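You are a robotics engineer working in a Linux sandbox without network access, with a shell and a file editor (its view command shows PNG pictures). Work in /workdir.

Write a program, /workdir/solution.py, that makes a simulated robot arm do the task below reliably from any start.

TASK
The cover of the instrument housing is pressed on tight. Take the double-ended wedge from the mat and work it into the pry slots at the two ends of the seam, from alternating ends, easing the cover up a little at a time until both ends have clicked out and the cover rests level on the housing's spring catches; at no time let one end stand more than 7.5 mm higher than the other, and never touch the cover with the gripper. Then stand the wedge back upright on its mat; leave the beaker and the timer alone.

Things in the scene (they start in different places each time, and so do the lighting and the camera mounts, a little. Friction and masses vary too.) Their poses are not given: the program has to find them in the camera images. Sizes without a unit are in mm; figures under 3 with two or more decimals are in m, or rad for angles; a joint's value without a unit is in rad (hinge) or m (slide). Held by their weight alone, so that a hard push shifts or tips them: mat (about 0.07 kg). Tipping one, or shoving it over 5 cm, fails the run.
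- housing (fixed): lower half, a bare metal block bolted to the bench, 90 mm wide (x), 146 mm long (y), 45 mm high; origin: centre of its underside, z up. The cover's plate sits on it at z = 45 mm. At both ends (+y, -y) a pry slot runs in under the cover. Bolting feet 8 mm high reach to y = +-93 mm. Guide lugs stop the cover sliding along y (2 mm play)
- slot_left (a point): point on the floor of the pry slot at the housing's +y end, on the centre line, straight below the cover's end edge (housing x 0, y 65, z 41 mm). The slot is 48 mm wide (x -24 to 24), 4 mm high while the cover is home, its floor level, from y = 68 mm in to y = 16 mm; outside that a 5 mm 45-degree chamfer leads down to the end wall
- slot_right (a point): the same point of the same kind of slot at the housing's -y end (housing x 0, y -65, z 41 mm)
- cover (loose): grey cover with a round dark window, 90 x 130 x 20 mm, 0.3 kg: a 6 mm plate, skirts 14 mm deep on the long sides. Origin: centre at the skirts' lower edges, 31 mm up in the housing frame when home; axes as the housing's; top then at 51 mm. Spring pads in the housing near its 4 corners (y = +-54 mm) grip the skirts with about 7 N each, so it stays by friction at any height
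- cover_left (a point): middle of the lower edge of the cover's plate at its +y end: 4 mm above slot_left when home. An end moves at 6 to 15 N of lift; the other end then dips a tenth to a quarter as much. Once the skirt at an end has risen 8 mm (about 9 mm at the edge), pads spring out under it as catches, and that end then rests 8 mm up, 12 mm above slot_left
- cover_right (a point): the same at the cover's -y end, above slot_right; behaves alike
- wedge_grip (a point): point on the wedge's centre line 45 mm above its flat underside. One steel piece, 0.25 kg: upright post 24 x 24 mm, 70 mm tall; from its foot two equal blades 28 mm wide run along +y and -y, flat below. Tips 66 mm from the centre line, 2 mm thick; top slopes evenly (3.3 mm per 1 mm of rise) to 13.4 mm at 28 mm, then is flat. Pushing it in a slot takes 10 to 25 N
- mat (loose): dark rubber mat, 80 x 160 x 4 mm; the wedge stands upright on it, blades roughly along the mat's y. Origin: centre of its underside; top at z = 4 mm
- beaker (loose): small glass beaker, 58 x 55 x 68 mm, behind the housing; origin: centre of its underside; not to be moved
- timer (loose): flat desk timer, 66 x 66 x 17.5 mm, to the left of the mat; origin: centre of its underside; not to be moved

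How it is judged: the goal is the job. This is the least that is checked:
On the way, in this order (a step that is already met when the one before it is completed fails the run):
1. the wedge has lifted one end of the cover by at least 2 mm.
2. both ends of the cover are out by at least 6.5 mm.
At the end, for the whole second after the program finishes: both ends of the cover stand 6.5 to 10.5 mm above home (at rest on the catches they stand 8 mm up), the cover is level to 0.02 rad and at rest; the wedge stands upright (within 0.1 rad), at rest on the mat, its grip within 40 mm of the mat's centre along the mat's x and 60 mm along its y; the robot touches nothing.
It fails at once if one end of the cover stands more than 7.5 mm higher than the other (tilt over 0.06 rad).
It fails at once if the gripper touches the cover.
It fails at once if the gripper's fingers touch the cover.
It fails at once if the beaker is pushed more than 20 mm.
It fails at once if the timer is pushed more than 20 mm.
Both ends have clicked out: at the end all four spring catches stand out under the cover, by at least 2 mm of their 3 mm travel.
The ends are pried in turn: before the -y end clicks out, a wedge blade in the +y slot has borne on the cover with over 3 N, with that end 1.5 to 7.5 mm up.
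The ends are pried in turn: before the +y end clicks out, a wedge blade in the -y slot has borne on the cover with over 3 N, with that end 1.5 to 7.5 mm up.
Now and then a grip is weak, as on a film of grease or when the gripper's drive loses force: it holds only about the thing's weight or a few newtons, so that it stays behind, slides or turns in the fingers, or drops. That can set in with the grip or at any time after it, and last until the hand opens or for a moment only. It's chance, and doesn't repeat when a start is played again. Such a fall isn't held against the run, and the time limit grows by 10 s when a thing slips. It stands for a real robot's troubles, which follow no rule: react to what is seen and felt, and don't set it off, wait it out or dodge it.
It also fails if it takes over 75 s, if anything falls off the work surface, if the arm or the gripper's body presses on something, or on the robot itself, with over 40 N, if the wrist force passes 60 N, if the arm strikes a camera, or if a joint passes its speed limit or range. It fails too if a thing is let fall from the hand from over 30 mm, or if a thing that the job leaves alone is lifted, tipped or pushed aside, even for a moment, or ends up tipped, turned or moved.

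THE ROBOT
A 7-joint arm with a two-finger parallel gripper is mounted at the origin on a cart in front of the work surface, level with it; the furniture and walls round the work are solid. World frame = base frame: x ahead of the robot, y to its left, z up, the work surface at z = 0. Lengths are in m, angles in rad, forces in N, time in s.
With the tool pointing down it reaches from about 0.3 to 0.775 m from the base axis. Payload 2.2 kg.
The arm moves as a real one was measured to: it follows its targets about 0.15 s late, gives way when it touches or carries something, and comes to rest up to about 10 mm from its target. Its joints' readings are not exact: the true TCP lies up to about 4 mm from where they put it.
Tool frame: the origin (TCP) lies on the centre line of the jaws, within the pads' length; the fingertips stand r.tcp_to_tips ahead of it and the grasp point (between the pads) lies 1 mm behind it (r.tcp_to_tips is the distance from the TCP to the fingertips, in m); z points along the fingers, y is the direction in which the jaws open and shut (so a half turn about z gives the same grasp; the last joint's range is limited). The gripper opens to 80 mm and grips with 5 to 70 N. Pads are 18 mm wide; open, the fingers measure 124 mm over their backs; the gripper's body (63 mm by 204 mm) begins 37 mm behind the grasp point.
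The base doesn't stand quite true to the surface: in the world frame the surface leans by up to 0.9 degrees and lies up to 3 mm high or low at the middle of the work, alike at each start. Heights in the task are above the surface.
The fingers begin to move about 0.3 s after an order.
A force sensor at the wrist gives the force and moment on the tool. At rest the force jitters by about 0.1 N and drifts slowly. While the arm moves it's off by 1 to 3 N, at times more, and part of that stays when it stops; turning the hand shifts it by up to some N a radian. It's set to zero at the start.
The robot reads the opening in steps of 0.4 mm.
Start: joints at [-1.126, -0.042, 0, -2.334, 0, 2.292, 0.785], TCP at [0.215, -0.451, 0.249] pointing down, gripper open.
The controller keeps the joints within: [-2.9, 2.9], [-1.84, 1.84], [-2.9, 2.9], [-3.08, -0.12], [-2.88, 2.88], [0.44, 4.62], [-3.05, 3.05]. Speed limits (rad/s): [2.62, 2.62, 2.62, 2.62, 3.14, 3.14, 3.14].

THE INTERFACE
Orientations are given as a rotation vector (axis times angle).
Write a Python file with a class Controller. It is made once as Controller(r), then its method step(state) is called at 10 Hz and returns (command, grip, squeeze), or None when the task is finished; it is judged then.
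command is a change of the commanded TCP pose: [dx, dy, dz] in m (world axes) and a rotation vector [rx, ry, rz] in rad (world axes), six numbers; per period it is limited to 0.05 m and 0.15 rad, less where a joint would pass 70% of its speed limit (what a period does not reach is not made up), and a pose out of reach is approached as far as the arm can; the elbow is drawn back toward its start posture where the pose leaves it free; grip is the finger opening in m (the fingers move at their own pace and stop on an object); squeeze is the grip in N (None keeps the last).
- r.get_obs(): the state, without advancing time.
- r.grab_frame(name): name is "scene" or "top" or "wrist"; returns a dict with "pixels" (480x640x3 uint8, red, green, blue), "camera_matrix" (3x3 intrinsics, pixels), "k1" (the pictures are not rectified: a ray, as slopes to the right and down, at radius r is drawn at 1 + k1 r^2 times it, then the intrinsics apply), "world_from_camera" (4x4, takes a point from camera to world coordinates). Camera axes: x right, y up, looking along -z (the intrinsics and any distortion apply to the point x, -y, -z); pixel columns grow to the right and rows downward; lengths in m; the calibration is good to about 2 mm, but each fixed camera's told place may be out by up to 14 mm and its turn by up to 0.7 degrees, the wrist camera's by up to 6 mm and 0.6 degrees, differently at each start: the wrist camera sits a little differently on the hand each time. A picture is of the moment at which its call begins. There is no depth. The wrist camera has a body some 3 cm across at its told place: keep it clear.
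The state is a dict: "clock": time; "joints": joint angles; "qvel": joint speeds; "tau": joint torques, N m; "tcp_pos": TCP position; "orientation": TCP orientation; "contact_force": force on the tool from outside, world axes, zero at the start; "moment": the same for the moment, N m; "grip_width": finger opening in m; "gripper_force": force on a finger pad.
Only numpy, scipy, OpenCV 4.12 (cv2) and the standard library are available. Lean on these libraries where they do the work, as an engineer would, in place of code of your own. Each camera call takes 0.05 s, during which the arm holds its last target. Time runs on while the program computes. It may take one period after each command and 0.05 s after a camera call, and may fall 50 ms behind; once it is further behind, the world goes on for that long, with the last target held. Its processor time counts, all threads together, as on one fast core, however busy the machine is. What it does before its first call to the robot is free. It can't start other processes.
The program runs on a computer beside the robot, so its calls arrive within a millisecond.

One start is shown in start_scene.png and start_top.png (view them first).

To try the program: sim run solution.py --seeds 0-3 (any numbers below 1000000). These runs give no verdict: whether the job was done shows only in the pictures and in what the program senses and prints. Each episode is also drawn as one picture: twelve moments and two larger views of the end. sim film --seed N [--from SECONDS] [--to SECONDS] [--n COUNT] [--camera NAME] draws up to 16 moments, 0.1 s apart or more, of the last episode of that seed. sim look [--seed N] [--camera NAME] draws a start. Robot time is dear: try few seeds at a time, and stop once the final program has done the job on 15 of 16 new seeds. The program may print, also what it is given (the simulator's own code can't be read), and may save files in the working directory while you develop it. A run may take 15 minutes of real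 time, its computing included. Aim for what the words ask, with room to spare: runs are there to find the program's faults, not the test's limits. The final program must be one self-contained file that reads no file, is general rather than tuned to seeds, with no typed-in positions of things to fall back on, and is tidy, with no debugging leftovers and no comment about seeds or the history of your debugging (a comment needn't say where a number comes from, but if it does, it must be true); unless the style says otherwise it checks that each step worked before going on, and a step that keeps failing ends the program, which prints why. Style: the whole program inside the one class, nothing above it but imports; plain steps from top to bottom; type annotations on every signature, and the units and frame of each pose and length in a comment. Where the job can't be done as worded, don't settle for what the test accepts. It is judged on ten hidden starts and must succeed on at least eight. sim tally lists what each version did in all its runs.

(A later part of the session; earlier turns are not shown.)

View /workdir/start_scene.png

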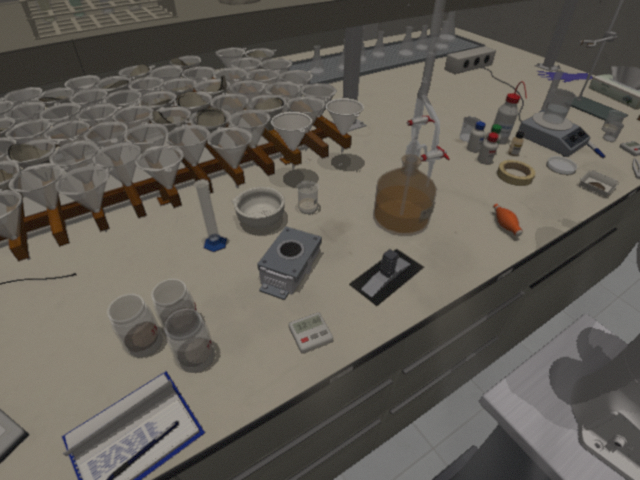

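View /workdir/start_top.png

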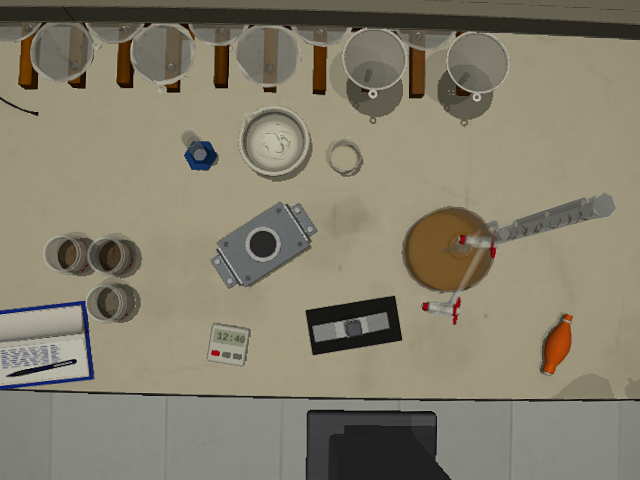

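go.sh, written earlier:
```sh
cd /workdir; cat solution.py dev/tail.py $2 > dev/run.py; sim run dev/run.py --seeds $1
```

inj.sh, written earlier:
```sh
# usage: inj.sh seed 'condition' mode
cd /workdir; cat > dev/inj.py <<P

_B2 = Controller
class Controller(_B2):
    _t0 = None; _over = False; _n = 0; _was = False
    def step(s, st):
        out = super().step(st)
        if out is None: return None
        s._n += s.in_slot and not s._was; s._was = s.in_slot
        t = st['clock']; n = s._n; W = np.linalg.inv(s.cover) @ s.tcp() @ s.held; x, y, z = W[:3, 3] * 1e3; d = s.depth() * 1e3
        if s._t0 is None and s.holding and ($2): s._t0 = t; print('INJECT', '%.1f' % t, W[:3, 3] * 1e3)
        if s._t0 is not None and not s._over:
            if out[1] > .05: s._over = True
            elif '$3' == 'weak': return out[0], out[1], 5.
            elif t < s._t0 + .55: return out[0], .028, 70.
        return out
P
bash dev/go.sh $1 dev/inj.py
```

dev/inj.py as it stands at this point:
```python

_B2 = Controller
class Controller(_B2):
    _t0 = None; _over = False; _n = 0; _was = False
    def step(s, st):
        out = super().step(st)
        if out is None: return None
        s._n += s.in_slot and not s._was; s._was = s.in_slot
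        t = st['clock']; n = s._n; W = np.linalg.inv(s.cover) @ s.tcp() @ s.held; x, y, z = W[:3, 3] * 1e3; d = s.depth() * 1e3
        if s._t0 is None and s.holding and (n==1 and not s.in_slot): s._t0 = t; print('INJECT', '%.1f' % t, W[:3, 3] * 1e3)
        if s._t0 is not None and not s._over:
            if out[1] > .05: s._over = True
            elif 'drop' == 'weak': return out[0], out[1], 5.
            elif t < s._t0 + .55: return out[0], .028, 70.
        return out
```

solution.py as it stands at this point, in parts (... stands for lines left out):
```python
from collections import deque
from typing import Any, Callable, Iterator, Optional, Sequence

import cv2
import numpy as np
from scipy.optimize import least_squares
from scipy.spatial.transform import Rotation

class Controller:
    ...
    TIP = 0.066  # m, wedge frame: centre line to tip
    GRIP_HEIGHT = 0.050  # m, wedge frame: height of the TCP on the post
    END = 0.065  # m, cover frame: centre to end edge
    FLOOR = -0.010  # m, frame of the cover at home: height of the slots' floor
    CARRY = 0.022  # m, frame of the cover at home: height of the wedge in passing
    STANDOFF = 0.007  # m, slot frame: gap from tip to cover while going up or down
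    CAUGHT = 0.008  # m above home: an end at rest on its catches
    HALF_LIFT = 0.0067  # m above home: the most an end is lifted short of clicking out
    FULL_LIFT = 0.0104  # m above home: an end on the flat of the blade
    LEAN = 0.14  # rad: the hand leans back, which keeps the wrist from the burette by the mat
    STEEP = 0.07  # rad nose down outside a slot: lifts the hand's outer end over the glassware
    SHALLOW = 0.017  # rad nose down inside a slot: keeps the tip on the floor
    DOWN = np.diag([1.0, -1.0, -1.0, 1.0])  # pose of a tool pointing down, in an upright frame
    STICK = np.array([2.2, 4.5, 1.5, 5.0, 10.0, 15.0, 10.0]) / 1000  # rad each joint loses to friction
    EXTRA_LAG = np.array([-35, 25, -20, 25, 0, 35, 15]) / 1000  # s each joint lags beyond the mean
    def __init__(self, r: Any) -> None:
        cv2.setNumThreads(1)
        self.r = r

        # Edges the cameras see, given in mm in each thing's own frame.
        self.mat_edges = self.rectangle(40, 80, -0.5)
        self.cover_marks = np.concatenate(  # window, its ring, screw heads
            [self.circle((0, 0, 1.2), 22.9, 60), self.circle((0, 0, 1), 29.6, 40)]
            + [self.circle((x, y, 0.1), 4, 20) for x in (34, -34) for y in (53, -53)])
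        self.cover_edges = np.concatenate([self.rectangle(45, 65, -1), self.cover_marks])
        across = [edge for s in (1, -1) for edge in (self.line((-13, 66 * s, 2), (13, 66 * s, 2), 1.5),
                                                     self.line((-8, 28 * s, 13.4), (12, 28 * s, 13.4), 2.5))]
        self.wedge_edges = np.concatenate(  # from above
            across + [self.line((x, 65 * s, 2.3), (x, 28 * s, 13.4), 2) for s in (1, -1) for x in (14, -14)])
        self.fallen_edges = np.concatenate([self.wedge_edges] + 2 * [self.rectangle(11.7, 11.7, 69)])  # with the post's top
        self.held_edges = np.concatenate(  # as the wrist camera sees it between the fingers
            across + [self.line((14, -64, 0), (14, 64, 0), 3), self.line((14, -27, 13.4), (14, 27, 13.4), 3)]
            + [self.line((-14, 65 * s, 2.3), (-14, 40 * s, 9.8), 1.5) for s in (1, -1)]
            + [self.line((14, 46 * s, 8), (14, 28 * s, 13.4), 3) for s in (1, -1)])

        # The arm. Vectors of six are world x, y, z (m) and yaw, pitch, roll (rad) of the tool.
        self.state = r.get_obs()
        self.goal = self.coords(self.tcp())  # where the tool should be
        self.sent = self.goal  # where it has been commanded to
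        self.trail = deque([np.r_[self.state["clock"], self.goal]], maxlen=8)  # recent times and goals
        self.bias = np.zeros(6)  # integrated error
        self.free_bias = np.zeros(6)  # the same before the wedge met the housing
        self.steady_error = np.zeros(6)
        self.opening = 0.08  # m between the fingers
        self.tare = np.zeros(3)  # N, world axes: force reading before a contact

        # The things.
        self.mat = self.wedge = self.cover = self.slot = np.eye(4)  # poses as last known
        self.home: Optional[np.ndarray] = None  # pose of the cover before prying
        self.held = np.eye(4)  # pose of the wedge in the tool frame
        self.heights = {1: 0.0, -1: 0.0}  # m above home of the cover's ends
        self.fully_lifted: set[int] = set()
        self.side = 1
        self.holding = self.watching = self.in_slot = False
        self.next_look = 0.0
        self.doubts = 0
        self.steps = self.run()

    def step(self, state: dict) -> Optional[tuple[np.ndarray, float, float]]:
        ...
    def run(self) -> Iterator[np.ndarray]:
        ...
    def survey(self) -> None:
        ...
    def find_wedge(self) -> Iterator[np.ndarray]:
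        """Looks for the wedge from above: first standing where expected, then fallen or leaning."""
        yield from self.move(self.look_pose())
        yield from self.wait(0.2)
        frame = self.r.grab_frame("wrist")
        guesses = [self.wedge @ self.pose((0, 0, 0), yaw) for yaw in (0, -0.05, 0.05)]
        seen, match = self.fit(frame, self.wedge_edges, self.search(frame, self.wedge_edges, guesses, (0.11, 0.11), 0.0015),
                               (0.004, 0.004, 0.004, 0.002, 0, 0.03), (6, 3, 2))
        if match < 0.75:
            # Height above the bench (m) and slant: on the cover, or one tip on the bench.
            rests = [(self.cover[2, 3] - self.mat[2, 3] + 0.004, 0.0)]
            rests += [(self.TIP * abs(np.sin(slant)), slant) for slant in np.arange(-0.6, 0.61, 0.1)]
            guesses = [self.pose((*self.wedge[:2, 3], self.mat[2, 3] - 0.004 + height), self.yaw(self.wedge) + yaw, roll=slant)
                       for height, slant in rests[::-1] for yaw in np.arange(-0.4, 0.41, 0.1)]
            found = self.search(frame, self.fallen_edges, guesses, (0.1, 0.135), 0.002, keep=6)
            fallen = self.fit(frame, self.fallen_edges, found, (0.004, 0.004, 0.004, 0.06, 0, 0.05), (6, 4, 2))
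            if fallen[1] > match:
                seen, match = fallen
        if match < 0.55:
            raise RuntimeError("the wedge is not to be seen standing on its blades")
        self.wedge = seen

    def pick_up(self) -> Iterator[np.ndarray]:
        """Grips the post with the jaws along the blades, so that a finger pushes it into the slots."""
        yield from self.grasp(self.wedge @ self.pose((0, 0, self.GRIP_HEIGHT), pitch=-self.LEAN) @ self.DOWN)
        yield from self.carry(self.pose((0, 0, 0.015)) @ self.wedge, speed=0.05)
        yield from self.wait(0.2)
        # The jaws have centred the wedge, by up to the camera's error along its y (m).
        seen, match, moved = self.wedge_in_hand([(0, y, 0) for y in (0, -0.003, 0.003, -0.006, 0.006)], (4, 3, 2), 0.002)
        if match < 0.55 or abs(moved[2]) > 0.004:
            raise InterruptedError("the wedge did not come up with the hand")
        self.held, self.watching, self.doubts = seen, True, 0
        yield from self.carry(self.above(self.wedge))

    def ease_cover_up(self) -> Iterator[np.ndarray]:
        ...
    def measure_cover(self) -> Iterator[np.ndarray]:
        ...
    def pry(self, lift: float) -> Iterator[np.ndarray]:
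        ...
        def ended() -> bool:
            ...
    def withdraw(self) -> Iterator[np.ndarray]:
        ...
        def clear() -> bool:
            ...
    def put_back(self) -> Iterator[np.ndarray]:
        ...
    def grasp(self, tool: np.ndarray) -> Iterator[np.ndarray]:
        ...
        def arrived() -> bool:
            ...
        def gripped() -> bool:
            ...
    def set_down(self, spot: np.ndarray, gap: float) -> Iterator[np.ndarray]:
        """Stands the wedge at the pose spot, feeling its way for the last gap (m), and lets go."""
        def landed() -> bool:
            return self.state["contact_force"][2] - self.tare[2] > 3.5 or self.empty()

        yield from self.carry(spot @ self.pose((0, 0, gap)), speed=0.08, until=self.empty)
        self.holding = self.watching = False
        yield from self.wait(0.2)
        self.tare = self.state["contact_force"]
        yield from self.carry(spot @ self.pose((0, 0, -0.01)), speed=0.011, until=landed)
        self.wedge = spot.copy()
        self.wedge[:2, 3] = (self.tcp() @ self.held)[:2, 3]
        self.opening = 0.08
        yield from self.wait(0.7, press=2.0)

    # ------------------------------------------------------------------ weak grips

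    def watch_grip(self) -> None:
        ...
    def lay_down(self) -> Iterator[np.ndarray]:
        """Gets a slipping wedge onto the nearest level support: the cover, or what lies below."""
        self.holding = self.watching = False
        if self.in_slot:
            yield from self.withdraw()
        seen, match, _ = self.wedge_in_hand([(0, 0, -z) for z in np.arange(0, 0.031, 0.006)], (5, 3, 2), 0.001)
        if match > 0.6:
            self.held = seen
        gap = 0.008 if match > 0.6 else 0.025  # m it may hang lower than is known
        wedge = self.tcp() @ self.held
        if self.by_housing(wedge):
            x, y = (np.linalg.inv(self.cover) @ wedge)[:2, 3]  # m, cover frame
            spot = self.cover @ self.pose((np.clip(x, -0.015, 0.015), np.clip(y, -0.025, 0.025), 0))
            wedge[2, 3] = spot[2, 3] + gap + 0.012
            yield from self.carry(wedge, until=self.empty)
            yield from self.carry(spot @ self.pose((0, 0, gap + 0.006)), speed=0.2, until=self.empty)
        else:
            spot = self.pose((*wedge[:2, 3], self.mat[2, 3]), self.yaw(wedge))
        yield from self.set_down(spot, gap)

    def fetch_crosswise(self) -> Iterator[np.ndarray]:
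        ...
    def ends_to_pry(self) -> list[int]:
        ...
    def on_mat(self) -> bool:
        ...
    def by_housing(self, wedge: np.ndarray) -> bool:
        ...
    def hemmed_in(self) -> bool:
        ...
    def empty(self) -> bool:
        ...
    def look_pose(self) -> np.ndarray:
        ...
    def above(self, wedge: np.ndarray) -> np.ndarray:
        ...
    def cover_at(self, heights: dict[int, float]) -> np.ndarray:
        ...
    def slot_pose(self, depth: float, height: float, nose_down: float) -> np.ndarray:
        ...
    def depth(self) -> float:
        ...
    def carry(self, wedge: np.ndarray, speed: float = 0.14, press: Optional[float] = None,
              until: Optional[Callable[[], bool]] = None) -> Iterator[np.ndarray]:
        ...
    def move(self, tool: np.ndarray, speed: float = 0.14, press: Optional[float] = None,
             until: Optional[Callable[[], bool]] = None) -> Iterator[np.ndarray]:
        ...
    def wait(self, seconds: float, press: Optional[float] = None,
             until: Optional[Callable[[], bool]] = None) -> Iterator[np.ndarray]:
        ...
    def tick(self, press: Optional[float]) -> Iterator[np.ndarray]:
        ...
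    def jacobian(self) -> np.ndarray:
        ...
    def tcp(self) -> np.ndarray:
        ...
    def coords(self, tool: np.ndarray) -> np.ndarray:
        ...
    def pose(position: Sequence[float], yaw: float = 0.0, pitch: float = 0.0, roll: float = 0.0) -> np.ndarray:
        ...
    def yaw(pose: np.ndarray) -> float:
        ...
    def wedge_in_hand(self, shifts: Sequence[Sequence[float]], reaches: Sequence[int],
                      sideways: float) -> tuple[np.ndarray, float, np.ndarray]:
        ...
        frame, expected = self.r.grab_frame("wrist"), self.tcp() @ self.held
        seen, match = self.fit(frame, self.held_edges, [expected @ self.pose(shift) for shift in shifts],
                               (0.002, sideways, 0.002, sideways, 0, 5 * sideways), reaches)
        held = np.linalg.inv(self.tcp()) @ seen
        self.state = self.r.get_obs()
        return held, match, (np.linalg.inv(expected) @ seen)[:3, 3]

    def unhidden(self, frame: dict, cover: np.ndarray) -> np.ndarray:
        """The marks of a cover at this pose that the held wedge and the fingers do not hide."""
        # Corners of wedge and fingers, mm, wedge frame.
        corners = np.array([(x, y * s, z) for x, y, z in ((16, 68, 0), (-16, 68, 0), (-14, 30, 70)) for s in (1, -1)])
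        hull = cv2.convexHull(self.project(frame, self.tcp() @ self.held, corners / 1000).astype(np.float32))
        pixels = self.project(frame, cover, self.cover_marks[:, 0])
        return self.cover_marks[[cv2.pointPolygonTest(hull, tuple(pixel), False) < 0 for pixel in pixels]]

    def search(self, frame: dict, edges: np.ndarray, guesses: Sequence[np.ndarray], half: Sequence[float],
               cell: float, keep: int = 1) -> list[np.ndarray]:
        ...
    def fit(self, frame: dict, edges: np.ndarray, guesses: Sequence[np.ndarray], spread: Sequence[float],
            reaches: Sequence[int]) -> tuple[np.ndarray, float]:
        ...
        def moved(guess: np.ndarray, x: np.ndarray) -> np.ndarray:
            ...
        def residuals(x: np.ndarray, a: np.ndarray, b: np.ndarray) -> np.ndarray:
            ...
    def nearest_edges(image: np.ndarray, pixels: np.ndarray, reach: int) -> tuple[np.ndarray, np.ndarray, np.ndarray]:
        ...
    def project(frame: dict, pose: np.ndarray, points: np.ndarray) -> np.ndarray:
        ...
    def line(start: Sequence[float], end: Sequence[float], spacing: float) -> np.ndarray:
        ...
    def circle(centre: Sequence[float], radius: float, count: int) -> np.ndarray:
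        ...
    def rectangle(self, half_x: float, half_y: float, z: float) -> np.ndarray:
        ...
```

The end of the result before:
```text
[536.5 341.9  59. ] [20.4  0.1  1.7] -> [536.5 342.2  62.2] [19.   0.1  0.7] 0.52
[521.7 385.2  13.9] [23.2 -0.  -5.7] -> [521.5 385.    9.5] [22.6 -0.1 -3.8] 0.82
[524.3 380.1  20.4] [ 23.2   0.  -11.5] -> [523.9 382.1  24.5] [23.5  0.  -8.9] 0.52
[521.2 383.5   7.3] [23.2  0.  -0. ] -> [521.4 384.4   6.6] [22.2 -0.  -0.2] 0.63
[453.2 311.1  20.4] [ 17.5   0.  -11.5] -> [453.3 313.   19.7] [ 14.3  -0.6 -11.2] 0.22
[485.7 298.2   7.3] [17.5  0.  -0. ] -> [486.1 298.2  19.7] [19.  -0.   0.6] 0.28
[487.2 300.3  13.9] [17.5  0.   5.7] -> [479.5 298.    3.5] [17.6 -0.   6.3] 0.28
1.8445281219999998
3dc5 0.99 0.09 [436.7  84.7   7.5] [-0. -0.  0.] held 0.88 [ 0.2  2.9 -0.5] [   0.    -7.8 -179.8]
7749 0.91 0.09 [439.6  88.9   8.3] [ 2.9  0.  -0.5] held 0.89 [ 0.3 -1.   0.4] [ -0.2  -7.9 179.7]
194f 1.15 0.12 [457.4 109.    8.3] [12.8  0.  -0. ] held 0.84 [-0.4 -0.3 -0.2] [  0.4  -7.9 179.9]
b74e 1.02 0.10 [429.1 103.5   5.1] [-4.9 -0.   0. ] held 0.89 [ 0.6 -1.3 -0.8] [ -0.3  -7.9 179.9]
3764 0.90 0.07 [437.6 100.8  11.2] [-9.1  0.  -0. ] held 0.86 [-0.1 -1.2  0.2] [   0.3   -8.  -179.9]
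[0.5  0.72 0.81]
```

```bash
cd /workdir; sed -i 's/        if match < 0.55:\n            raise RuntimeError("the wedge is not/X/' solution.py; python3 - <<'E'
s=open('/workdir/solution.py').read()
s=s.replace('if match < 0.55:\n            raise RuntimeError("the wedge is not','if match < 0.6:\n            raise RuntimeError("the wedge is not')
open('/workdir/solution.py','w').write(s)
E
bash dev/inj.sh 6 'n==1 and not s.in_slot' drop;  bash dev/inj.sh 7 'n==2 and d>18' drop; bash dev/inj.sh 8 'n==1 and not s.in_slot and abs(y)<132 and z>5' drop
```

```text
seed 6: ran (78.59 s, 1.29 s of it while the program computed)
  peaks (forces smoothed over 0.04 s; joint_speed as a share of its limit): {'wrist_N': 15.49, 'joint_speed': 0.39}
  printed:
       3.6 f1 run/find_wedge q=0.95 [435.2  89.7  10.5] [22.1 -0.  -0. ] d [0.4 1.  6.5]
       7.0 f2 pick_up/wedge_in_hand q=0.85 [438.2  86.7  20.1] [21.6 -0.5 -0.2] d [-0.7 -1.6  0. ]
    At 9.5 s the +y end is -0.0 mm up, the -y end 0.0 mm.
    INJECT 16.5 [  3.8 136.8 -10.6]
    At 16.8 s the grip gave way; taking a new grip.
       16.8 f16 lay_down/wedge_in_hand q=0.90 [524.2 380.1  46.5] [22.7  0.1  1.9] d [-0.3 -0.6 -6.1]
       19.4 f17 run/find_wedge q=0.52 [539.  343.5  63.8] [21.5  0.   0.3] d [-1.   0.4  4. ]
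       19.4 f17 run/find_wedge q=0.72 [524.2 381.9  20.9] [22.6 -0.1 -4.3] d [-0.8 -0.4  1.3]
       31.9 f18 run/find_wedge q=0.98 [571.4 258.6  59.1] [23.2  0.   1.6] d [0.7 0.1 0. ]
    At 34.6 s the grip gave way; taking a new grip.
       34.6 f19 lay_down/wedge_in_hand q=0.82 [571.4 257.4  59.3] [23.1  0.   1.6] d [-0.5 -1.1  0.2]
       39.6 f20 run/find_wedge q=0.96 [571.5 258.3  58.9] [23.2  0.   1.6] d [ 0.1  0.  -0.3]
       42.8 f21 pick_up/wedge_in_hand q=0.85 [575.9 258.2  68.3] [23.1 -0.8  1.8] d [-0.2 -1.8  0.5]
    At 43.8 s the +y end is 3.5 mm up, the -y end 0.2 mm.
    At 52.9 s the +y end is 2.5 mm up, the -y end 7.0 mm.
    At 62.2 s the +y end is 8.5 mm up, the -y end 5.9 mm.
    At 71.6 s the +y end is 8.0 mm up, the -y end 8.0 mm.
       77.2 f63 run/find_wedge q=0.97 [442.6  86.2  10.9] [12.3  0.   0. ] d [ 0.5 -0.2  0.5]
    Done: the cover rests on its catches and the wedge stands on its mat.
    saved 32cc 77.2
seed 6 drawn, picture: /workdir/pics/film_20_6.png
1 run
seed 7: ran (72.22 s, 0.37 s of it while the program computed)
  peaks (forces smoothed over 0.04 s; joint_speed as a share of its limit): {'wrist_N': 18.85, 'joint_speed': 0.3}
  printed:
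       3.5 f1 run/find_wedge q=0.94 [442.4 103.    7.8] [-5.4 -0.   0. ] d [0.7 0.3 3.8]
       6.9 f2 pick_up/wedge_in_hand q=0.89 [444.6 104.7  18.6] [-5.4 -0.6  0.4] d [0.1 1.2 0.1]
    At 9.5 s the +y end is 0.0 mm up, the -y end -0.0 mm.
    At 19.2 s the +y end is -0.2 mm up, the -y end 4.8 mm.
    INJECT 24.5 [  3.5 111.3 -14.7]
    At 24.9 s the grip gave way; taking a new grip.
       26.2 f26 lay_down/wedge_in_hand q=0.50 [534.2 420.3  32. ] [16.3 -0.3  2.2] d [ -0.8  -0.7 -17.8]
       31.9 f27 run/find_wedge q=0.91 [575.2 314.6  58.1] [19.8  0.   0.6] d [ 0.1 -0.1 -1.2]
       35.0 f28 pick_up/wedge_in_hand q=0.71 [579.3 318.6  68.9] [19.7 -0.8  0.7] d [0.4 1.5 0.7]
    At 36.1 s the +y end is 5.4 mm up, the -y end 3.2 mm.
    At 46.0 s the +y end is 4.7 mm up, the -y end 7.0 mm.
    At 55.6 s the +y end is 8.7 mm up, the -y end 6.0 mm.
    At 65.0 s the +y end is 7.6 mm up, the -y end 8.3 mm.
       70.7 f70 run/find_wedge q=0.95 [447.  113.3   7.8] [-7.2  0.  -0. ] d [ 0.3 -0.3  0.1]
    Done: the cover rests on its catches and the wedge stands on its mat.
    saved 8d24 70.7
seed 7 drawn, picture: /workdir/pics/film_21_7.png
1 run
seed 8: ran (23.17 s, 0.97 s of it while the program computed)
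  peaks (forces smoothed over 0.04 s; joint_speed as a share of its limit): {'wrist_N': 15.26, 'joint_speed': 0.32}
  printed:
       0.0 f0 run/survey q=0.71 [566.7 288.1  51. ] [32.1  0.   0. ] d [ 0.6 -0.3  0. ]
       3.8 f1 run/find_wedge q=0.94 [427.5  96.2   7.8] [-11.2   0.   -0.1] d [0.7 0.6 3.8]
       7.8 f2 pick_up/wedge_in_hand q=0.87 [429.7  97.7  21.1] [-11.9  -0.6   0.3] d [ 0.   1.9 -0.2]
    At 10.4 s the +y end is -0.0 mm up, the -y end 0.0 mm.
    INJECT 18.5 [  2.3 131.1  19.7]
    At 18.9 s the grip gave way; taking a new grip.
       18.9 f18 lay_down/wedge_in_hand q=0.83 [513.5 359.6  71.8] [32.6  0.6  1.7] d [-0.3 -1.2 -5.3]
       21.4 f19 run/find_wedge q=0.43 [529.2 323.   55.5] [35.7 -0.   0.8] d [ 0.8  0.5 -0.6]
       21.4 f19 run/find_wedge q=0.45 [513.3 346.8  44.8] [ 32.3  -0.  -35.2] d [ 2.2 -3.5  2.2]
    Stopped: the wedge is not to be seen standing on its blades.
    saved dac3 21.4
seed 8 drawn, picture: /workdir/pics/film_22_8.png
1 run
```

```bash
cd /workdir; python3 - <<'E'
from dev.u import *
log,fr,n=load('32cc')
for l in log:
    if 33<l['clock']<37.5: print('%.1f w%.1f f%.1f op%.2f z%.1f'%(l['clock'],l['grip_width']*1e3,l['gripper_force'],l['opening'],l['tcp_pos'][2]*1e3),end=' | ')
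E
python3 -m dev.fr dac3 18 19
```

View /workdir/m.png

View /workdir/pics/film_22_8.png

View /workdir/pics/film_20_6.png

```text
33.1 w60.1 f0.0 op0.06 z117.7 | 33.2 w60.1 f0.0 op0.06 z113.5 | 33.3 w60.1 f0.0 op0.06 z110.7 | 33.4 w60.1 f0.0 op0.06 z108.9 | 33.5 w60.1 f0.0 op0.06 z108.0 | 33.6 w60.1 f0.0 op0.06 z108.0 | 33.7 w60.1 f0.0 op0.00 z108.5 | 33.8 w60.1 f0.0 op0.00 z109.2 | 33.9 w60.1 f0.0 op0.00 z109.7 | 34.0 w60.1 f0.0 op0.00 z109.8 | 34.1 w53.7 f0.0 op0.00 z109.9 | 34.2 w44.2 f0.0 op0.00 z109.9 | 34.3 w34.4 f0.0 op0.00 z110.0 | 34.4 w24.2 f1.0 op0.00 z110.0 | 34.5 w23.4 f70.0 op0.00 z110.0 | 34.6 w23.8 f39.3 op0.00 z110.0 | 34.7 w24.2 f7.6 op0.00 z110.0 | 34.8 w24.2 f7.6 op0.00 z110.1 | 34.9 w24.2 f7.6 op0.00 z113.0 | 35.0 w23.8 f7.6 op0.00 z119.4 | 35.1 w23.8 f7.6 op0.00 z125.0 | 35.2 w23.8 f7.6 op0.00 z126.1 | 35.3 w23.8 f7.6 op0.00 z125.6 | 35.4 w23.8 f7.6 op0.00 z124.1 | 35.5 w23.8 f7.6 op0.00 z122.3 | 35.6 w23.8 f7.6 op0.00 z121.6 | 35.7 w23.8 f7.6 op0.00 z120.6 | 35.8 w23.8 f7.6 op0.00 z119.9 | 35.9 w23.8 f7.6 op0.00 z119.8 | 36.0 w23.8 f7.6 op0.00 z119.7 | 36.1 w23.8 f7.6 op0.00 z119.6 | 36.2 w23.8 f7.6 op0.00 z118.9 | 36.3 w24.2 f7.6 op0.00 z118.2 | 36.4 w24.2 f7.6 op0.00 z117.8 | 36.5 w24.2 f7.6 op0.00 z117.3 | 36.6 w24.2 f7.6 op0.00 z116.5 | 36.7 w24.2 f7.6 op0.00 z115.1 | 36.8 w24.2 f7.6 op0.00 z113.4 | 36.9 w24.2 f7.6 op0.00 z111.5 | 37.0 w24.2 f7.6 op0.00 z109.6 | 37.1 w24.2 f7.6 op0.00 z107.7 | 37.2 w24.2 f7.6 op0.00 z106.0 | 37.3 w24.2 f7.6 op0.00 z104.4 | 37.4 w24.2 f7.6 op0.00 z103.1 |
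```

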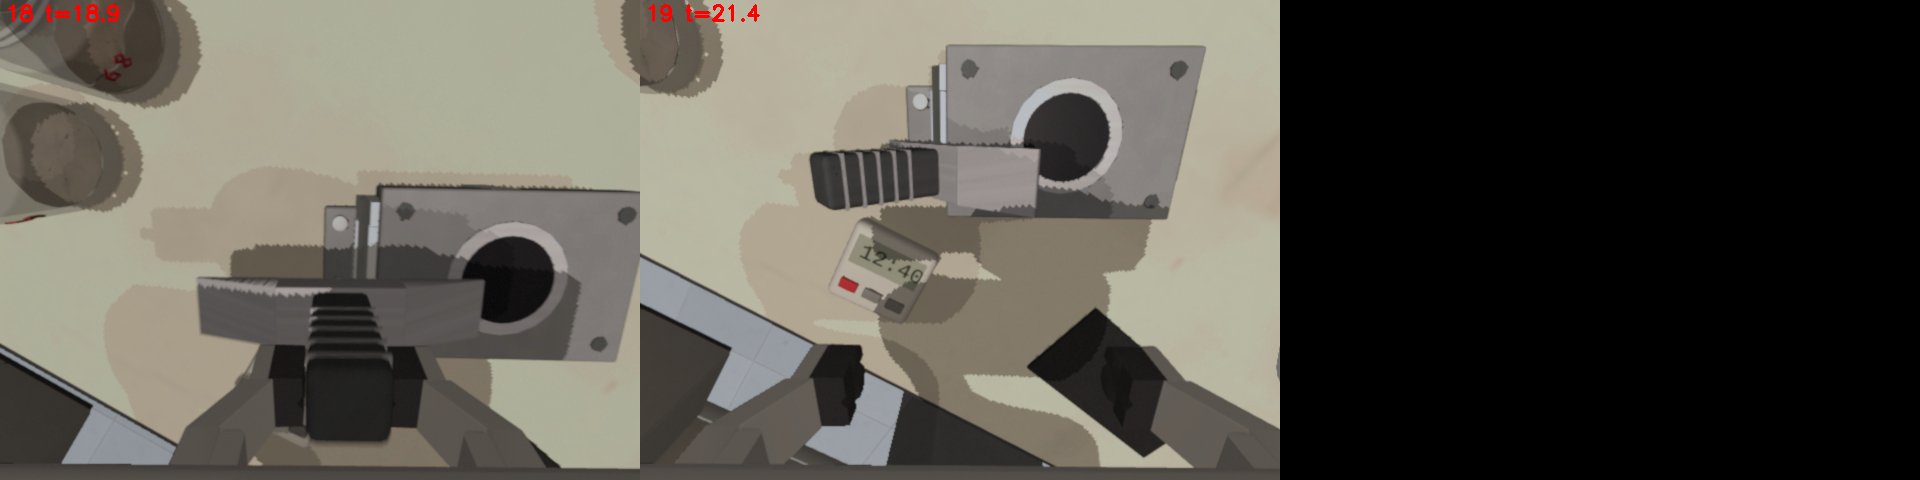

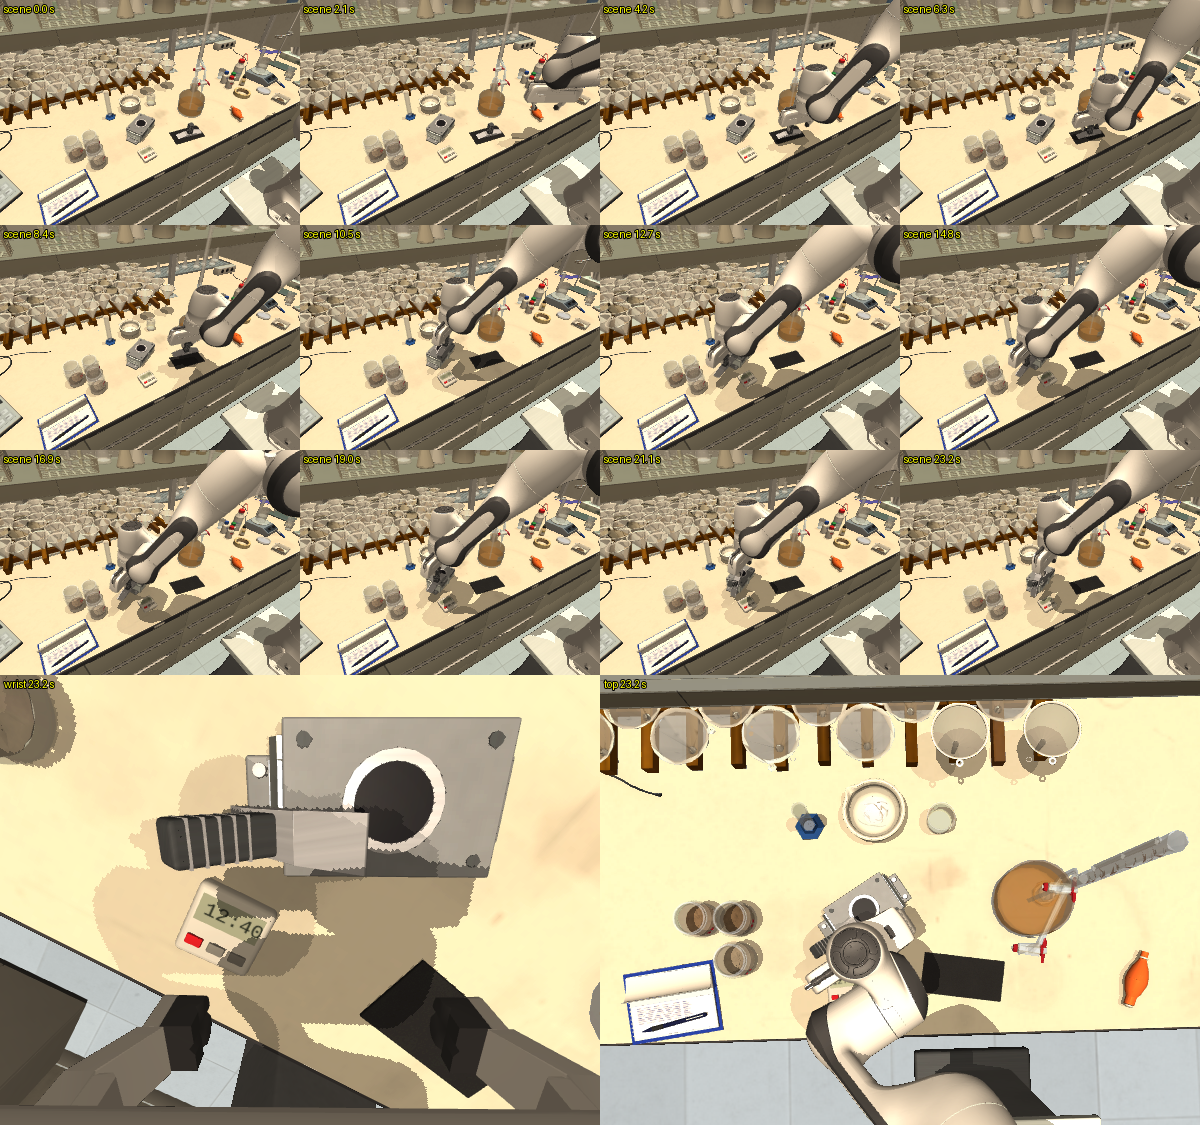

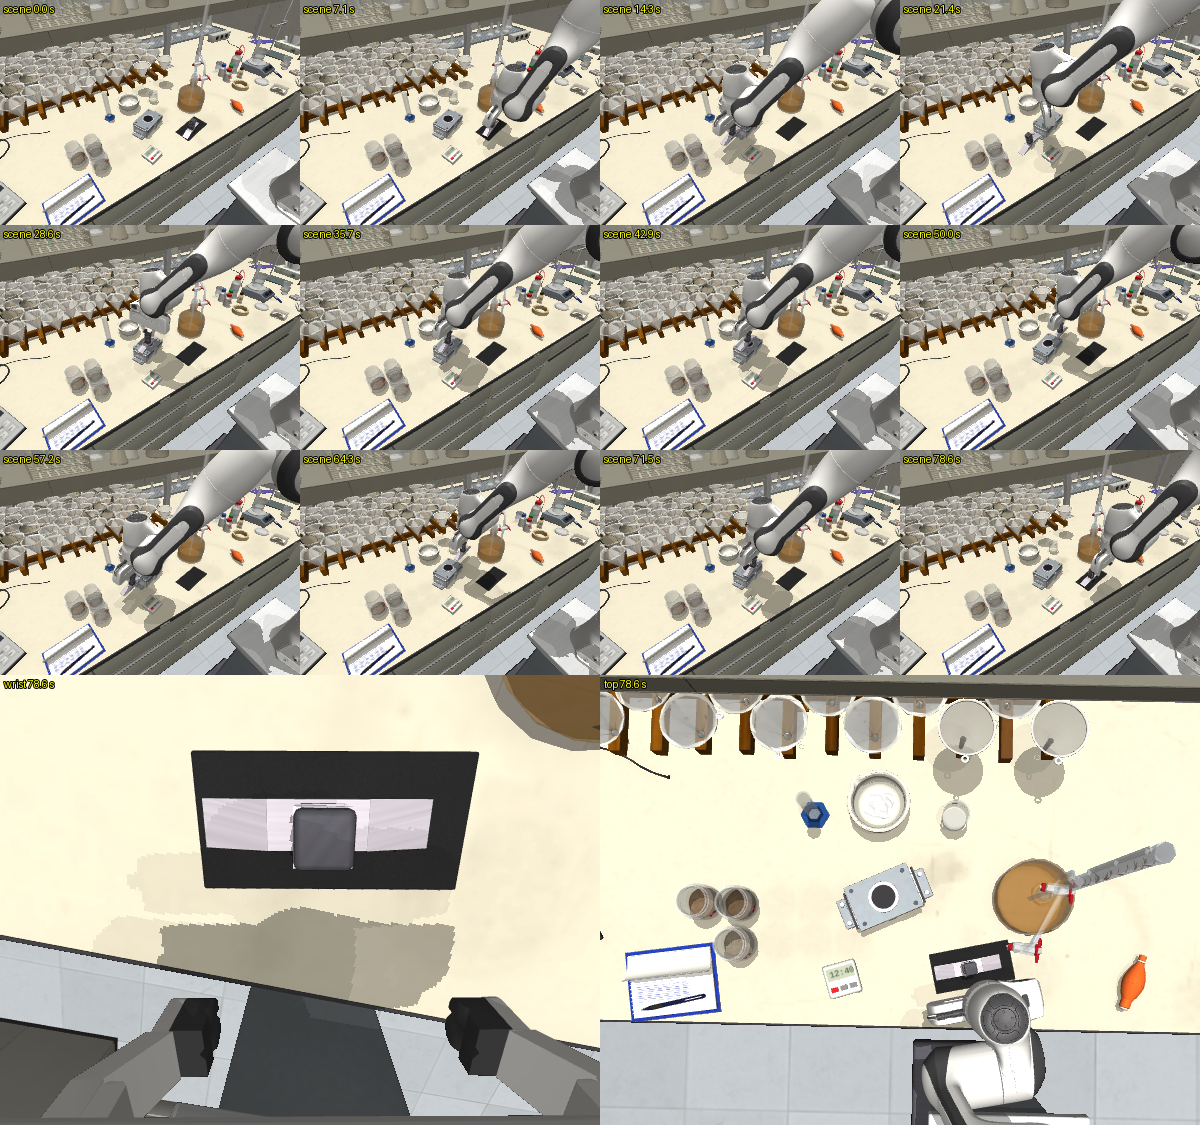

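```bash
cd /workdir; python3 - <<'E'
s=open('solution.py').read()
s=s.replace('''        self.held_edges = np''','''        self.leaning_edges = {  # with the blade at this side raised; the post hides the other
            s: np.concatenate([self.fallen_edges[s * self.fallen_edges[:, 0, 1] > -0.02]]
                              + [self.line((x, 10 * s, 16), (x, 10 * s, 66), 2) for x in (12, -12)]) for s in (1, -1)}
        self.held_edges = np''',1)
a=s.index('        if match < 0.75:'); b=s.index('    def pick_up')
s=s[:a]+'''        if match < 0.75:
            seen, match = max((seen, match), self.fallen_wedge(frame), key=itemgetter(1))
        if match < 0.6:
            raise RuntimeError("the wedge is not to be seen standing or leaning on its blades")
        self.wedge = seen

'''+s[b:]
s=s.replace("from typing","from operator import itemgetter\nfrom typing")
s=s.replace('''    def unhidden(''','''    def fallen_wedge(self, frame: dict) -> tuple[np.ndarray, float]:
        """Pose and match of a wedge that has come to rest on the cover, or with a tip on the bench."""
        bench = self.mat[2, 3] - 0.004  # m, world z
        found = []
        for edges, slants in ((self.fallen_edges, np.arange(-0.4, 0.41, 0.1)),
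                              (self.leaning_edges[1], np.arange(0.5, 1.0, 0.12)),
                              (self.leaning_edges[-1], -np.arange(0.5, 1.0, 0.12))):
            rests = [(bench + self.TIP * abs(np.sin(slant)), slant) for slant in slants]  # m world z, rad
            if edges is self.fallen_edges:
                rests.append((self.cover[2, 3], 0.0))
            guesses = [self.pose((*self.wedge[:2, 3], z), self.yaw(self.wedge) + yaw, roll=slant)
                       for z, slant in rests for yaw in np.arange(-0.4, 0.41, 0.1)]
            guesses = self.search(frame, edges, guesses, (0.1, 0.135), 0.002, keep=4)
            found.append(self.fit(frame, edges, guesses, (0.004, 0.004, 0.004, 0.06, 0, 0.05), (6, 4, 2)))
            if found[-1][1] > 0.7:
                break
        return max(found, key=itemgetter(1))

    def unhidden(''')
s=s.replace('''        self.wedge[:2, 3] = (self.tcp() @ self.held)[:2, 3]
        self.opening = 0.08
''','''        self.wedge[:2, 3] = (self.tcp() @ self.held)[:2, 3]
        yield from self.let_go()

    def let_go(self) -> Iterator[np.ndarray]:
        self.opening = 0.08
''')
s=s.replace('''        if self.by_housing(wedge):
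            x, y''','''        if np.linalg.norm(wedge[:3, 3] - self.wedge[:3, 3]) < 0.005:  # it stands where it was gripped
            self.tare = self.state["contact_force"]
            yield from self.let_go()
            return
        if self.by_housing(wedge):
            x, y''')
open('solution.py','w').write(s)
E
python3 -m dev.t10 32cc 17 | tail -6; python3 -m dev.t10 dac3 19
```

View /workdir/m.png

```text
[535.9 343.4  59. ] [20.4  0.1  1.7] -> [536.4 342.6  63.5] [18.6  0.1  0.6] 0.49
[524.5 381.1  19.6] [ 23.2  -0.  -11.5] -> [524.6 382.5  24.8] [23.2 -0.  -8.1] 0.57
[521.6 384.5   6.5] [23.2  0.  -0. ] -> [521.9 385.2   7.1] [22.1 -0.  -0. ] 0.67
[522. 386.  13.] [23.2  0.  -5.7] -> [522.  385.9   9.9] [22.5 -0.1 -3.7] 0.77
[525.1 384.   32.2] [ 23.2   0.  -22.9] -> [524.1 384.2  31.4] [ 23.4   0.1 -14.8] 0.54
1.2456548460000003
[528.4 322.9  55.8] [35.1 -0.   0.8] -> [529.2 323.   55.5] [35.7 -0.   0.9] 0.44
[530.2 312.8  10.4] [38.   0.   5.7] -> [531.  312.9  10.4] [37.1  0.1  4.3] 0.34
[530.2 312.8  10.4] [32.3  0.   5.7] -> [530.8 312.6   9.5] [33.6 -0.1  3.7] 0.37
[525.9 319.7  16.9] [38.   0.  11.5] -> [526.5 320.   16.9] [35.6  0.5  9.8] 0.36
[532.6 323.   55.8] [38.  0.  0.] -> [533.  324.7  58.4] [39.6 -0.   1.5] 0.34
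[508.8 356.7  58.6] [32.3  0.  56.1] -> [509.1 356.9  55. ] [33.8 -2.2 55.6] 0.33
[511.6 350.6  48.3] [32.3  0.  42.4] -> [512.2 348.7  47.6] [33.6 -1.2 39.6] 0.42
[510.2 353.7  53.8] [32.3  0.  49.3] -> [511.7 350.8  52.4] [33.9 -1.7 41.4] 0.42
[513.  347.4  42.1] [32.3  0.  35.5] -> [513.2 347.8  48.6] [34.1 -1.3 36.9] 0.45
[520.8 338.   58.6] [ 32.3   0.  -56.1] -> [519.6 339.3  57.3] [ 32.5   0.3 -54.1] 0.74
[518.9 341.5  53.8] [ 32.3   0.  -49.3] -> [518.2 340.5  53.9] [ 32.5   0.3 -50.9] 0.76
[515.2 345.2  48.3] [ 32.3   0.  -42.4] -> [518.2 340.6  53.7] [ 32.5   0.3 -50.7] 0.74
[514.8 345.6  42.1] [ 32.3   0.  -35.5] -> [516.7 341.1  40.4] [ 32.5   0.2 -44.7] 0.57
2.650735815
```

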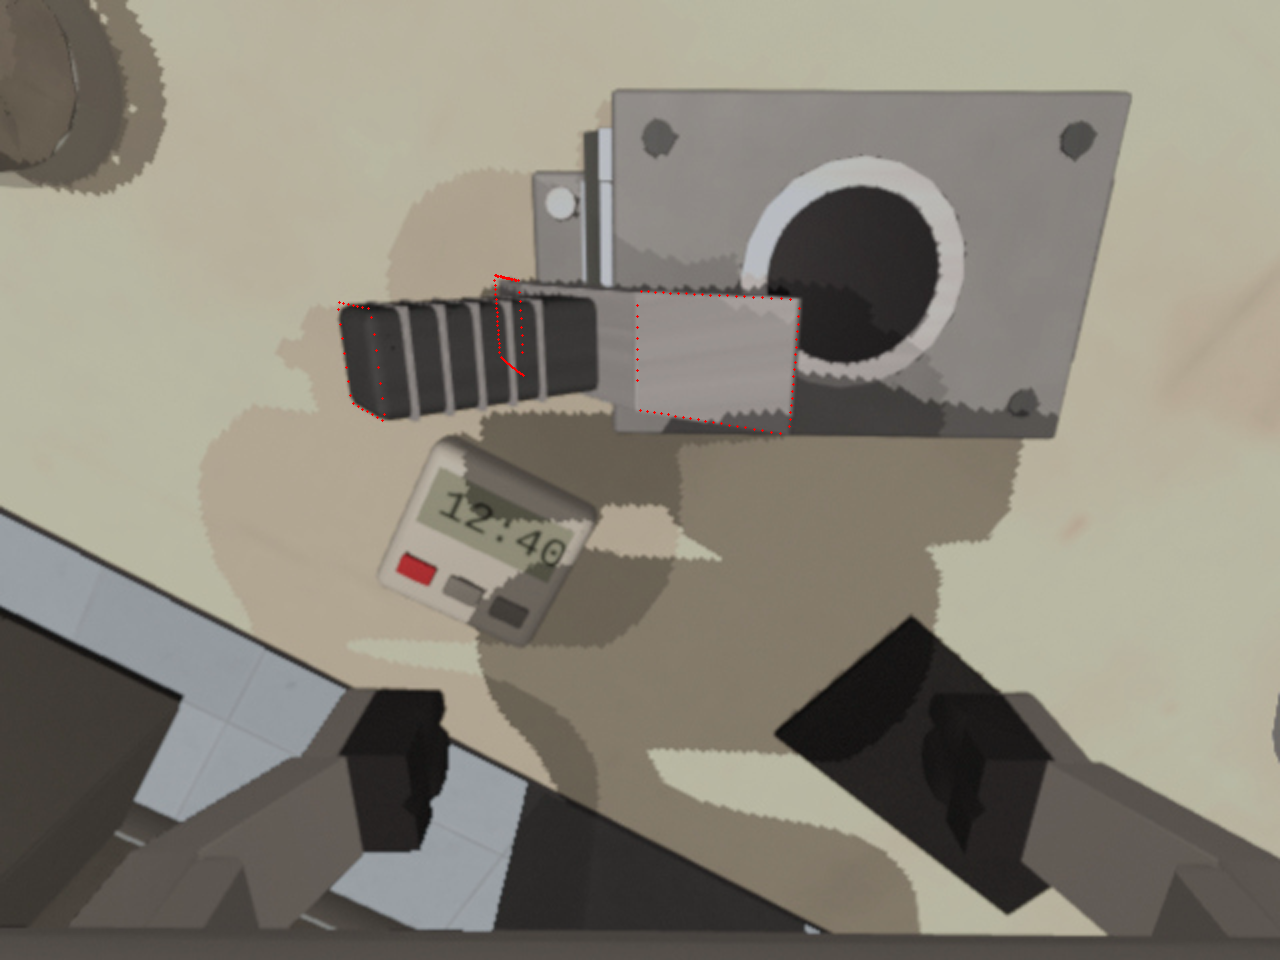

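```bash
cd /workdir; bash dev/inj.sh 8 'n==1 and not s.in_slot and abs(y)<132 and z>5' drop; bash dev/inj.sh 9 'n==4 and x<-90' drop
cat > dev/insp.py <<'E'

_B2 = Controller
class Controller(_B2):
    def run(s):
        yield from super().run()
        H = s.home
        yield from s.move(H @ s.pose((-0.16, 0.02, 0.06), pitch=-0.3) @ s.DOWN, speed=.15)
        yield from s.wait(.3); s.r.grab_frame('wrist')
        yield from s.move(H @ s.pose((0.02, 0, 0.07)) @ s.DOWN, speed=.2)
        yield from s.move(H @ s.pose((0.05, 0, 0.045), pitch=0.3) @ s.DOWN, speed=.2)
        yield from s.wait(.3); s.r.grab_frame('wrist')
E
bash dev/go.sh 10 dev/insp.py
```

```text
seed 8: ran (23.41 s, 1.21 s of it while the program computed)
  peaks (forces smoothed over 0.04 s; joint_speed as a share of its limit): {'wrist_N': 15.35, 'joint_speed': 0.32}
  printed:
       0.0 f0 run/survey q=0.71 [566.7 288.1  51. ] [32.1  0.   0. ] d [ 0.6 -0.3  0. ]
       3.7 f1 run/find_wedge q=0.94 [427.5  96.2   7.8] [-11.2   0.   -0.1] d [0.7 0.6 3.8]
       7.7 f2 pick_up/wedge_in_hand q=0.87 [429.7  97.7  21.1] [-11.9  -0.6   0.3] d [ 0.   1.9 -0.2]
    At 10.4 s the +y end is -0.0 mm up, the -y end -0.0 mm.
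    INJECT 18.4 [  2.3 131.   19.7]
    At 18.8 s the grip gave way; taking a new grip.
       18.8 f18 lay_down/wedge_in_hand q=0.83 [513.5 359.6  71.8] [32.6  0.6  1.7] d [-0.3 -1.2 -5.3]
       21.3 f19 run/find_wedge q=0.47 [534.6 325.6  56.4] [37.  -0.1  0.8] d [ 1.2 -0.4  0.2]
       21.3 f19 find_wedge/fallen_wedge q=0.40 [520.3 350.6  12.6] [43.5 -0.  -3.9] d [  0.9   2.5 -19.3]
       21.3 f19 find_wedge/fallen_wedge q=0.47 [529.4 334.6  37.3] [37.9  0.1 36.1] d [-0.8 -2.1 -4.4]
       21.3 f19 find_wedge/fallen_wedge q=0.54 [523.6 345.5  40.2] [ 39.3   1.1 -44.1] d [-1.6  3.7 -7.5]
    Stopped: the wedge is not to be seen standing or leaning on its blades.
    saved dac3 21.3
seed 8 drawn, picture: /workdir/pics/film_23_8.png
1 run
seed 9: ran (52.31 s, 0.26 s of it while the program computed)
  peaks (forces smoothed over 0.04 s; joint_speed as a share of its limit): {'wrist_N': 19.99, 'joint_speed': 0.39}
  printed:
       3.6 f1 run/find_wedge q=0.89 [429.7 108.8   8.3] [-5.1 -0.   0. ] d [ 1.2 -0.3  4.3]
       7.0 f2 pick_up/wedge_in_hand q=0.86 [430.4 106.3  17.6] [-5.5 -0.5  0.4] d [-0.7 -2.  -0.6]
    At 9.5 s the +y end is 0.0 mm up, the -y end -0.0 mm.
    At 18.9 s the +y end is 0.3 mm up, the -y end 4.2 mm.
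    At 28.3 s the +y end is 6.3 mm up, the -y end 3.1 mm.
    At 37.8 s the +y end is 5.0 mm up, the -y end 8.3 mm.
    At 47.3 s the +y end is 8.2 mm up, the -y end 8.0 mm.
    INJECT 48.1 [-114.6   -7.8   12.2]
    At 48.5 s the grip gave way; taking a new grip.
       48.5 f55 lay_down/wedge_in_hand q=0.62 [443.8 149.   47.7] [-11.3  -0.1  -1.1] d [ -0.5  -1.8 -30.2]
       51.0 f56 run/find_wedge q=0.92 [429.5 115.5   8.7] [-8.1 -0.   0. ] d [ 0.2 -0.5  0.4]
    Done: the cover rests on its catches and the wedge stands on its mat.
    saved 28ba 51.0
seed 9 drawn, picture: /workdir/pics/film_24_9.png
1 run
seed 10: ran (56.63 s, 0.42 s of it while the program computed)
  peaks (forces smoothed over 0.04 s; joint_speed as a share of its limit): {'wrist_N': 16.45, 'joint_speed': 0.56}
  printed:
       3.6 f1 run/find_wedge q=0.87 [436.6 147.9   3.7] [ 9.6 -0.   0. ] d [ 0.7 -0.1 -0.3]
       7.0 f2 pick_up/wedge_in_hand q=0.89 [439.1 151.4  12.3] [ 9.3 -0.6  0.4] d [ 0.7  2.5 -0.9]
    At 9.2 s the +y end is -0.0 mm up, the -y end 0.0 mm.
    At 18.5 s the +y end is 3.3 mm up, the -y end 0.4 mm.
    At 27.7 s the +y end is 2.2 mm up, the -y end 6.8 mm.
    At 37.1 s the +y end is 8.3 mm up, the -y end 5.6 mm.
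    At 46.4 s the +y end is 8.0 mm up, the -y end 8.1 mm.
       52.0 f57 run/find_wedge q=0.97 [436.  149.9   3.6] [-5.6  0.  -0. ] d [ 0.1  0.2 -0.1]
    Done: the cover rests on its catches and the wedge stands on its mat.
    saved d822 55.1
seed 10 drawn, picture: /workdir/pics/film_25_10.png
1 run
```

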